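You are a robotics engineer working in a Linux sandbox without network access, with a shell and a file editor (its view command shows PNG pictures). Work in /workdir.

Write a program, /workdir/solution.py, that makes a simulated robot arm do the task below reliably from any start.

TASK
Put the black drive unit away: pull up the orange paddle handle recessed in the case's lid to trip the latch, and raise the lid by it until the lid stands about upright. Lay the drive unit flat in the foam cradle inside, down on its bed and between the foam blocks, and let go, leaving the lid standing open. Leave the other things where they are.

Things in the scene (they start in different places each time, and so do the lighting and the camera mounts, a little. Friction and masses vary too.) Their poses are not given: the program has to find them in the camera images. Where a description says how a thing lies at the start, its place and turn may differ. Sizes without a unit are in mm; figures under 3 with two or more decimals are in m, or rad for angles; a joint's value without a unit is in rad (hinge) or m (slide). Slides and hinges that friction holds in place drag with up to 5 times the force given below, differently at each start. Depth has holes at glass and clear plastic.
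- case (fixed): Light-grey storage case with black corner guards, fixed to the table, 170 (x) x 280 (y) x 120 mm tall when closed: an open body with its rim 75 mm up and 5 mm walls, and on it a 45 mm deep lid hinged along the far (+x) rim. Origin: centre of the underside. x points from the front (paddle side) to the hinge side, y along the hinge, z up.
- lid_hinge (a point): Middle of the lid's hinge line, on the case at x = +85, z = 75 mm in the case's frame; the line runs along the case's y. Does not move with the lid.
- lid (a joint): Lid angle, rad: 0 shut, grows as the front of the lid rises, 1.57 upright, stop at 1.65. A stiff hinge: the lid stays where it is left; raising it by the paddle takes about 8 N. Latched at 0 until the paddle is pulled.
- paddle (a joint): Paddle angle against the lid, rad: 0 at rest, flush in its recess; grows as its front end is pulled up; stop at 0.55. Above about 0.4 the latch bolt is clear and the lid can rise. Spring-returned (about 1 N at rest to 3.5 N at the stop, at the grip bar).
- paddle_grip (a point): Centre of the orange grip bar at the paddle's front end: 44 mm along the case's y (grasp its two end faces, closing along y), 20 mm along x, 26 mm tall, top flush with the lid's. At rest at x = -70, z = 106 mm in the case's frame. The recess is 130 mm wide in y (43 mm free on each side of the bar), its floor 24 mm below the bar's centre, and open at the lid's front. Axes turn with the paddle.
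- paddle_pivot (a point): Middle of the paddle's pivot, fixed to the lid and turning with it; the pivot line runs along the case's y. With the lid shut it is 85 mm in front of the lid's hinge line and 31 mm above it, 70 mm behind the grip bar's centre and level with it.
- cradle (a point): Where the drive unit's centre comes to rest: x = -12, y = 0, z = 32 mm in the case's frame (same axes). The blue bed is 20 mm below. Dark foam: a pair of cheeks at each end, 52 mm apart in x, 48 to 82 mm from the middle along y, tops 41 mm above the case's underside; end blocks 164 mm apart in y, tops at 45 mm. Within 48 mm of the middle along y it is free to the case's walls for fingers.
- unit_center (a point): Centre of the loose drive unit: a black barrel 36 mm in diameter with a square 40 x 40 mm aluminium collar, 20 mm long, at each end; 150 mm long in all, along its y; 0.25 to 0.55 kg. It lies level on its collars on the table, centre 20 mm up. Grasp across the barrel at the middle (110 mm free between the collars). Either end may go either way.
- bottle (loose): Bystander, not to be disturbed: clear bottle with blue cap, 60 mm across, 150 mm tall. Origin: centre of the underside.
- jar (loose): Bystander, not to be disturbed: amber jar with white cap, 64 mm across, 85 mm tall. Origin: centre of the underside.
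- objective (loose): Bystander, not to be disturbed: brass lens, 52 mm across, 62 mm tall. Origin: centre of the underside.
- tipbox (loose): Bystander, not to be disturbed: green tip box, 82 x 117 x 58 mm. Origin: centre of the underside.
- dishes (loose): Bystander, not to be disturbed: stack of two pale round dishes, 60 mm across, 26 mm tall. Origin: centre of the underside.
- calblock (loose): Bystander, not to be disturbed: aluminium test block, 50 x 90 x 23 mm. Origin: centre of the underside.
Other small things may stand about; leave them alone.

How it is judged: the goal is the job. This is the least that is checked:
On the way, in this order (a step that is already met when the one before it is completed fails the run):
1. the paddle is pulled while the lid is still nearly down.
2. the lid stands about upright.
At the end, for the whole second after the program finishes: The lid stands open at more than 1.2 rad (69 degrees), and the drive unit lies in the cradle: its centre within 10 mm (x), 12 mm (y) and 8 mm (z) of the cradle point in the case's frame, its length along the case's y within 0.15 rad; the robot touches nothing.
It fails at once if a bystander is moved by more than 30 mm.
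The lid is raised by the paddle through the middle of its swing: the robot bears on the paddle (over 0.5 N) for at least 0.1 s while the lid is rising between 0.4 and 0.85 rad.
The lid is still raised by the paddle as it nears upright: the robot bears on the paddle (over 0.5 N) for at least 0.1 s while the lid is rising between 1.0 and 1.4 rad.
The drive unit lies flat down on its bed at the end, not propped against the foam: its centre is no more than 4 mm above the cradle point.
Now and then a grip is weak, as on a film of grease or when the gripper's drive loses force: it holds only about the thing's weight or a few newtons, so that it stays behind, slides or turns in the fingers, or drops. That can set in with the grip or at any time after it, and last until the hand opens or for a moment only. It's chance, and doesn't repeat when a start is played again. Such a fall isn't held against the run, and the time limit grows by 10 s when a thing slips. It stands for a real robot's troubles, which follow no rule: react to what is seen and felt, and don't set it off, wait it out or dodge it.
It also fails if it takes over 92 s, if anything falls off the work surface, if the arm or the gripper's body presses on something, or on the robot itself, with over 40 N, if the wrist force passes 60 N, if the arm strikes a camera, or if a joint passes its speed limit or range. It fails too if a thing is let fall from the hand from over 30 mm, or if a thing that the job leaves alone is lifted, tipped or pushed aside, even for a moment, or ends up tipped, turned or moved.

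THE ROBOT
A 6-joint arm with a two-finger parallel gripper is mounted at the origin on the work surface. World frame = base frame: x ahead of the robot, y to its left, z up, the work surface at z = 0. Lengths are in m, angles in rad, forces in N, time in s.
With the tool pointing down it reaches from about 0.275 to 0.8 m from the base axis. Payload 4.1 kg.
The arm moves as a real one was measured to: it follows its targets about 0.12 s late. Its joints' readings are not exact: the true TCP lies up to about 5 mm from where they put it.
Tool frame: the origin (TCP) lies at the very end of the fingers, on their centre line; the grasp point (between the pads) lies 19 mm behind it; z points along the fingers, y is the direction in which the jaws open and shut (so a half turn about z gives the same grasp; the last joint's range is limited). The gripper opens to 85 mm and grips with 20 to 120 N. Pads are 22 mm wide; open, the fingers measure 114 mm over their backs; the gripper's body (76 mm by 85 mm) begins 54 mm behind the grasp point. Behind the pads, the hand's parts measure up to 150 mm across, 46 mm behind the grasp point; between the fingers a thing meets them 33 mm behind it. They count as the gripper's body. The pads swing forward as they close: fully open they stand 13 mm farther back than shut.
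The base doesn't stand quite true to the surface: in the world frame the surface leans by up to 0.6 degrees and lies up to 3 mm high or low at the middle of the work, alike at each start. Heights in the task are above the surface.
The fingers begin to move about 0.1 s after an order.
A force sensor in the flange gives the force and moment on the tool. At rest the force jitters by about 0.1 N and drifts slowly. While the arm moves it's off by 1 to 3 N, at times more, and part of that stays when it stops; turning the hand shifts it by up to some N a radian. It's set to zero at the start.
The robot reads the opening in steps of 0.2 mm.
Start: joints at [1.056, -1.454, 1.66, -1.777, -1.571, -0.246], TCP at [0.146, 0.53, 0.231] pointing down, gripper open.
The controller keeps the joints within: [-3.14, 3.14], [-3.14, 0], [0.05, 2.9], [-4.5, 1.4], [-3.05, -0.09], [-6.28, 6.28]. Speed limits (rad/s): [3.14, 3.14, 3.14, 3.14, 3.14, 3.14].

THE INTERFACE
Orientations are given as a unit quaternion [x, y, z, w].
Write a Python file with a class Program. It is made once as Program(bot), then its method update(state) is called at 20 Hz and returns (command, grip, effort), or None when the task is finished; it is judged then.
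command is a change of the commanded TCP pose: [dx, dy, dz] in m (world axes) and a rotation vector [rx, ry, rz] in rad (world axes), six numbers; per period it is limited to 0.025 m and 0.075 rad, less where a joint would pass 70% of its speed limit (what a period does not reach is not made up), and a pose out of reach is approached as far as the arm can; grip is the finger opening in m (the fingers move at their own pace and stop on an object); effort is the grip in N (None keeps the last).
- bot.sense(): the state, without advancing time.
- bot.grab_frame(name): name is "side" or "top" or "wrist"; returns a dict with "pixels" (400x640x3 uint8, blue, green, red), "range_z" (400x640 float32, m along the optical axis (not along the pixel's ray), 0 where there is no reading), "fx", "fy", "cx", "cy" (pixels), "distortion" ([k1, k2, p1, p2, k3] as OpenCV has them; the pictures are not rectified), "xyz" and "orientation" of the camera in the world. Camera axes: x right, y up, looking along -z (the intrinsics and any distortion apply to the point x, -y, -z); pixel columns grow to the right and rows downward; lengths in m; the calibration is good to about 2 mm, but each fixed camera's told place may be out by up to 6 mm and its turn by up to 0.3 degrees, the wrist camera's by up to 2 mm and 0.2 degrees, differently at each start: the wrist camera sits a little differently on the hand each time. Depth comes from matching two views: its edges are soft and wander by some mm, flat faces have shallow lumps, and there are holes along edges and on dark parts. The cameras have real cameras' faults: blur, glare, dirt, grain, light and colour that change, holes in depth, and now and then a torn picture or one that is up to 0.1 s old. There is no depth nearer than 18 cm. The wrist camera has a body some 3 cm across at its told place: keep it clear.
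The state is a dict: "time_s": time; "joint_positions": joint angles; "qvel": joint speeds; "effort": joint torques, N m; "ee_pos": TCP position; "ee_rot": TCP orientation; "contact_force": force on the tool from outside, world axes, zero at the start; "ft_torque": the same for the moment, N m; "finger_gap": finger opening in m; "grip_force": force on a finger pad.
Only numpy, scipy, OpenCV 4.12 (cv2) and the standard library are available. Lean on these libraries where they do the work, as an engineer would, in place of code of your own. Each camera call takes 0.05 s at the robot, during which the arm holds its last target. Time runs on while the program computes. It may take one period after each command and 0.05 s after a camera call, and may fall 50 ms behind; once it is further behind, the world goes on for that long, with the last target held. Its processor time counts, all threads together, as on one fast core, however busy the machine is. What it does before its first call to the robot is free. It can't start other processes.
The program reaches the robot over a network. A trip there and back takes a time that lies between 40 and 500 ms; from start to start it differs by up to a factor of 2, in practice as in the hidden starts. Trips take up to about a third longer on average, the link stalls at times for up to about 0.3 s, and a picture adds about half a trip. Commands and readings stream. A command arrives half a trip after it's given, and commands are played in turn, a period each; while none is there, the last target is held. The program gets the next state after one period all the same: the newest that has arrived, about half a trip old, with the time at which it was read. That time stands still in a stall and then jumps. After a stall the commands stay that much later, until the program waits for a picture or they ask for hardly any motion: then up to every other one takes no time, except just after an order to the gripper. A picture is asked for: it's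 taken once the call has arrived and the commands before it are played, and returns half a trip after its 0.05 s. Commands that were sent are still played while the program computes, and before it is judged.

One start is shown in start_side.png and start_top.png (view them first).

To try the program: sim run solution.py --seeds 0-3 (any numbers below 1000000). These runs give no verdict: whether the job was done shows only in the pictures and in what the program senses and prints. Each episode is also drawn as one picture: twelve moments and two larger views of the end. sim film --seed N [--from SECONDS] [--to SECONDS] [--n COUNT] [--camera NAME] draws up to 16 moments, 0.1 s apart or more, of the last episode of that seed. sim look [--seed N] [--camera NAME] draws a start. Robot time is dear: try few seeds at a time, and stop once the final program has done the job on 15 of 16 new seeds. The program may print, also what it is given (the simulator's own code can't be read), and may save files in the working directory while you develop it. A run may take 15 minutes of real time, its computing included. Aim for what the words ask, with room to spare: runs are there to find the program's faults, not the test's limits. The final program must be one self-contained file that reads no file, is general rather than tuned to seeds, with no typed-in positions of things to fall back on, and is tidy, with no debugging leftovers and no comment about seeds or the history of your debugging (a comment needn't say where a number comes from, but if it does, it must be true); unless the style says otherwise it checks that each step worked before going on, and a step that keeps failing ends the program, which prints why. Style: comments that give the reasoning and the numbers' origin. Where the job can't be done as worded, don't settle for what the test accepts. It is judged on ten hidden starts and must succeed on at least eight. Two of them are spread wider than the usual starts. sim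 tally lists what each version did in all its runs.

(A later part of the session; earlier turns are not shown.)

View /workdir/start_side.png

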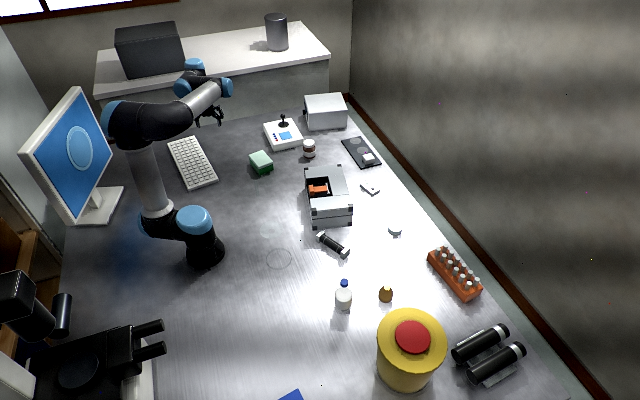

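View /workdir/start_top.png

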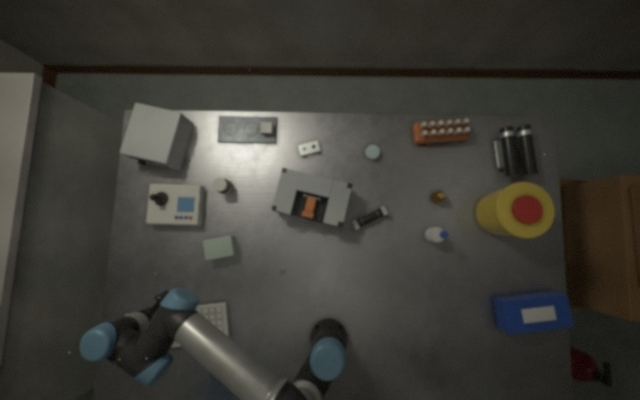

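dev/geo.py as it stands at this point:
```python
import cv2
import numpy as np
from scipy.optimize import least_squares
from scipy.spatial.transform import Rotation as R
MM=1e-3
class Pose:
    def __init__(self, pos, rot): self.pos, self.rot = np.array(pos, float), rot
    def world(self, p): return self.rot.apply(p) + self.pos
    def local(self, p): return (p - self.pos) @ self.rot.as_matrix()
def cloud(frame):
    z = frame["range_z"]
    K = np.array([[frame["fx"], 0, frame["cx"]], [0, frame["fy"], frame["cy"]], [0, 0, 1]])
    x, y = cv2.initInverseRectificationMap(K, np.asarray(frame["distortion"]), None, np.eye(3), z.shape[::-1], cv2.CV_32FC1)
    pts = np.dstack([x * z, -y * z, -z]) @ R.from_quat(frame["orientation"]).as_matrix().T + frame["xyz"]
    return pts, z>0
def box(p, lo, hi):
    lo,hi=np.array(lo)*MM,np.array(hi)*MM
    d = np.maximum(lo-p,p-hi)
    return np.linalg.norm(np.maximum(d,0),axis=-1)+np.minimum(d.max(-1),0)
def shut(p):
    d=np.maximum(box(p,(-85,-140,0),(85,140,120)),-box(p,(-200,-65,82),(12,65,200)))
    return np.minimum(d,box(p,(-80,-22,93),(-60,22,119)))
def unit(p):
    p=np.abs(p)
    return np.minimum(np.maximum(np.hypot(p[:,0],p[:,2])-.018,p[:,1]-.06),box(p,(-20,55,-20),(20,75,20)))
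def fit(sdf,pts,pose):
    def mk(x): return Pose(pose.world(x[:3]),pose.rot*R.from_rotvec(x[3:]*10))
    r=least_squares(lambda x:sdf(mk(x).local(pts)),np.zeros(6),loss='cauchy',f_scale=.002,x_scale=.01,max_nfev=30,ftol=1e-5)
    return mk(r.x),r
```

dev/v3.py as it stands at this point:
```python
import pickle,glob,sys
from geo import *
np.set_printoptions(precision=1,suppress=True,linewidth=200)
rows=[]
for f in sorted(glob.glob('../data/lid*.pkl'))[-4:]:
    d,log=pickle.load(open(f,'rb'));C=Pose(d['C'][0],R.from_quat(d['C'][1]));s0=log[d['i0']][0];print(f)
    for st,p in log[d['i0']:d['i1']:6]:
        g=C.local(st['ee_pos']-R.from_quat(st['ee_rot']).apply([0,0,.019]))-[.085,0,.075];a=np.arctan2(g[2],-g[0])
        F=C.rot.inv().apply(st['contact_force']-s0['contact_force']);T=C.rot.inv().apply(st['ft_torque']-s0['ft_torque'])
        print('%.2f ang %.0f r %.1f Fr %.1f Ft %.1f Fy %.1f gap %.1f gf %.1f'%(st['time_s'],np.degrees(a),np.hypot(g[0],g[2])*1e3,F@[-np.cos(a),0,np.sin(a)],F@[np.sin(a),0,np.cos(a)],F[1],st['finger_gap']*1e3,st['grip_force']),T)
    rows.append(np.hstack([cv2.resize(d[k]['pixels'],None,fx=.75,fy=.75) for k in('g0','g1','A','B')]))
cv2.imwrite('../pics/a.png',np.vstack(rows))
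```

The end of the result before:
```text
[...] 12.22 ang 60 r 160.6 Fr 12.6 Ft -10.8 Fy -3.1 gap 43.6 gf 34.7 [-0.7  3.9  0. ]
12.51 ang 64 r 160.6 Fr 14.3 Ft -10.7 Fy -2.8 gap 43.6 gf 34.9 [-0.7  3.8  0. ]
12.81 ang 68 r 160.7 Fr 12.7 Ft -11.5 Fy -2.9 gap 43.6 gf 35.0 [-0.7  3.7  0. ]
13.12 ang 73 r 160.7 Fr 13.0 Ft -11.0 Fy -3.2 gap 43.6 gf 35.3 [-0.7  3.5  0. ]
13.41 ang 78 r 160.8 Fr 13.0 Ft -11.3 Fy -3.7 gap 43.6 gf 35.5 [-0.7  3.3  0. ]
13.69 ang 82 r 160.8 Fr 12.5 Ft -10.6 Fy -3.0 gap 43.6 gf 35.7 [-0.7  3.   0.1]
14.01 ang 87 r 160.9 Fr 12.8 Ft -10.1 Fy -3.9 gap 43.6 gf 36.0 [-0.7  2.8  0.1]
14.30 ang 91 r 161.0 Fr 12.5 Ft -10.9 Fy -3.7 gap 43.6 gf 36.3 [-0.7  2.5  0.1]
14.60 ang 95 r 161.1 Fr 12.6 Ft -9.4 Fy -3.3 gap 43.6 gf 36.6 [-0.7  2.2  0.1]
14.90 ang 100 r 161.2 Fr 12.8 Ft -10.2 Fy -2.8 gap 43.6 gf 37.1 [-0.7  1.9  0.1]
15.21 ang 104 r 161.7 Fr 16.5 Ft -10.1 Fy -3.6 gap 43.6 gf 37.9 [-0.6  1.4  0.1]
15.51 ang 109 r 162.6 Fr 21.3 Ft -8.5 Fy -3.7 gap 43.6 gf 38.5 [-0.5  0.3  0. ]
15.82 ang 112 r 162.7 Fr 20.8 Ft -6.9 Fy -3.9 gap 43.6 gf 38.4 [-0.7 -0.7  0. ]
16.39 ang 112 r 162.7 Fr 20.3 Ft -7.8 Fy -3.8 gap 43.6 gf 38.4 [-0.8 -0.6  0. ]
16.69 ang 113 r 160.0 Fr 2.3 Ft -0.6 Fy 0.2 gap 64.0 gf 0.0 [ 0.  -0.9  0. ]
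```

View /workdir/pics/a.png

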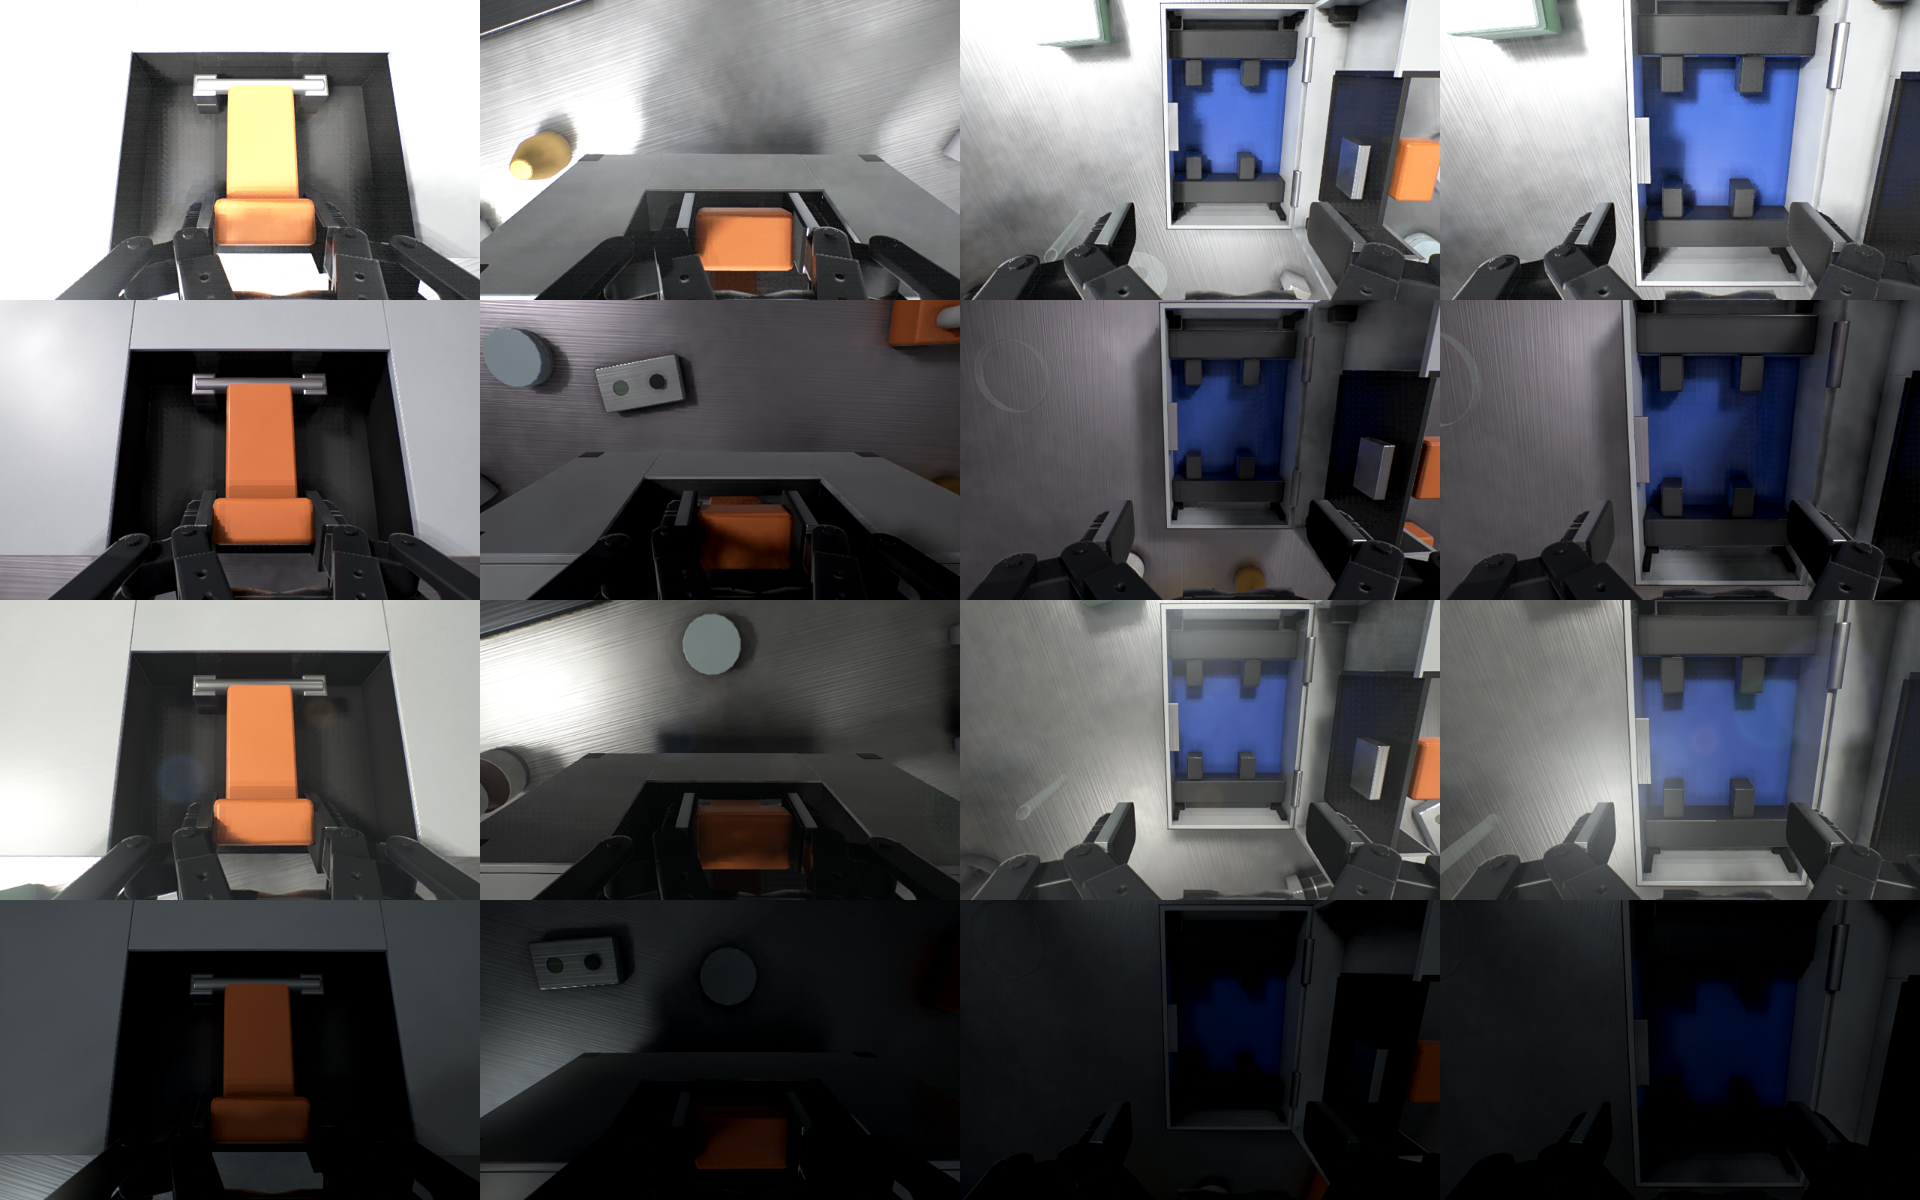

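```bash
cd /workdir/dev; cat > v4.py <<'E'
import pickle,glob,sys
from geo import *
import matplotlib; matplotlib.use('Agg'); import matplotlib.pyplot as plt
E
python3 v4.py 2>&1 | tail -1
cat > v4.py <<'E'
import pickle,glob,sys
from geo import *
L=[]
for f in sorted(glob.glob('../data/lid*.pkl'))[1:3]:
    d,log=pickle.load(open(f,'rb'));C=Pose(d['C'][0],R.from_quat(d['C'][1]))
    for k in 'AB':
        P,ok=cloud(d[k]);z=d[k]['range_z']
        sp=cv2.dilate(z,np.ones((3,3)))-cv2.erode(np.where(ok,z,9).astype('f'),np.ones((3,3)))
        L.append(C.local(P[ok&(sp<.008)]))
L=np.vstack(L)*1e3;L=L[(abs(L[:,1])<150)&(L[:,0]>-100)&(L[:,0]<160)&(L[:,2]>-5)&(L[:,2]<265)]
def plot(a,b,c,lo,hi,a0,b1):
    im=np.zeros((930,930,3),np.uint8);o=np.argsort(c);a,b,c=a[o],b[o],c[o]
    for t in range(-200,300,20):
        cv2.line(im,(int((t-a0)*3),0),(int((t-a0)*3),930),(50,50,50));cv2.putText(im,str(t),(int((t-a0)*3),920),0,.4,(255,255,255))
        cv2.line(im,(0,int((b1-t)*3)),(930,int((b1-t)*3)),(50,50,50));cv2.putText(im,str(t),(0,int((b1-t)*3)),0,.4,(255,255,255))
    im[((b1-b)*3).astype(int),((a-a0)*3).astype(int)]=cv2.applyColorMap(np.clip((c-lo)/(hi-lo)*255,0,255).astype(np.uint8),cv2.COLORMAP_TURBO)[:,0]
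    return im
cv2.imwrite('../pics/a.png',np.vstack([np.hstack([plot(L[:,0],L[:,1],L[:,2],0,90,-120,155),plot(L[:,0],L[:,2],-abs(L[:,1]),-150,0,-120,280)]),np.hstack([plot(L[:,1],L[:,2],-L[:,0],-140,-60,-155,280),plot(*L[L[:,0]<60].T[[1,2,0]],-90,60,-155,280)])]))
E
python3 v4.py
```

View /workdir/pics/a.png

View /workdir/pics/film_16_0.png

```text
ModuleNotFoundError: No module named 'matplotlib'
```

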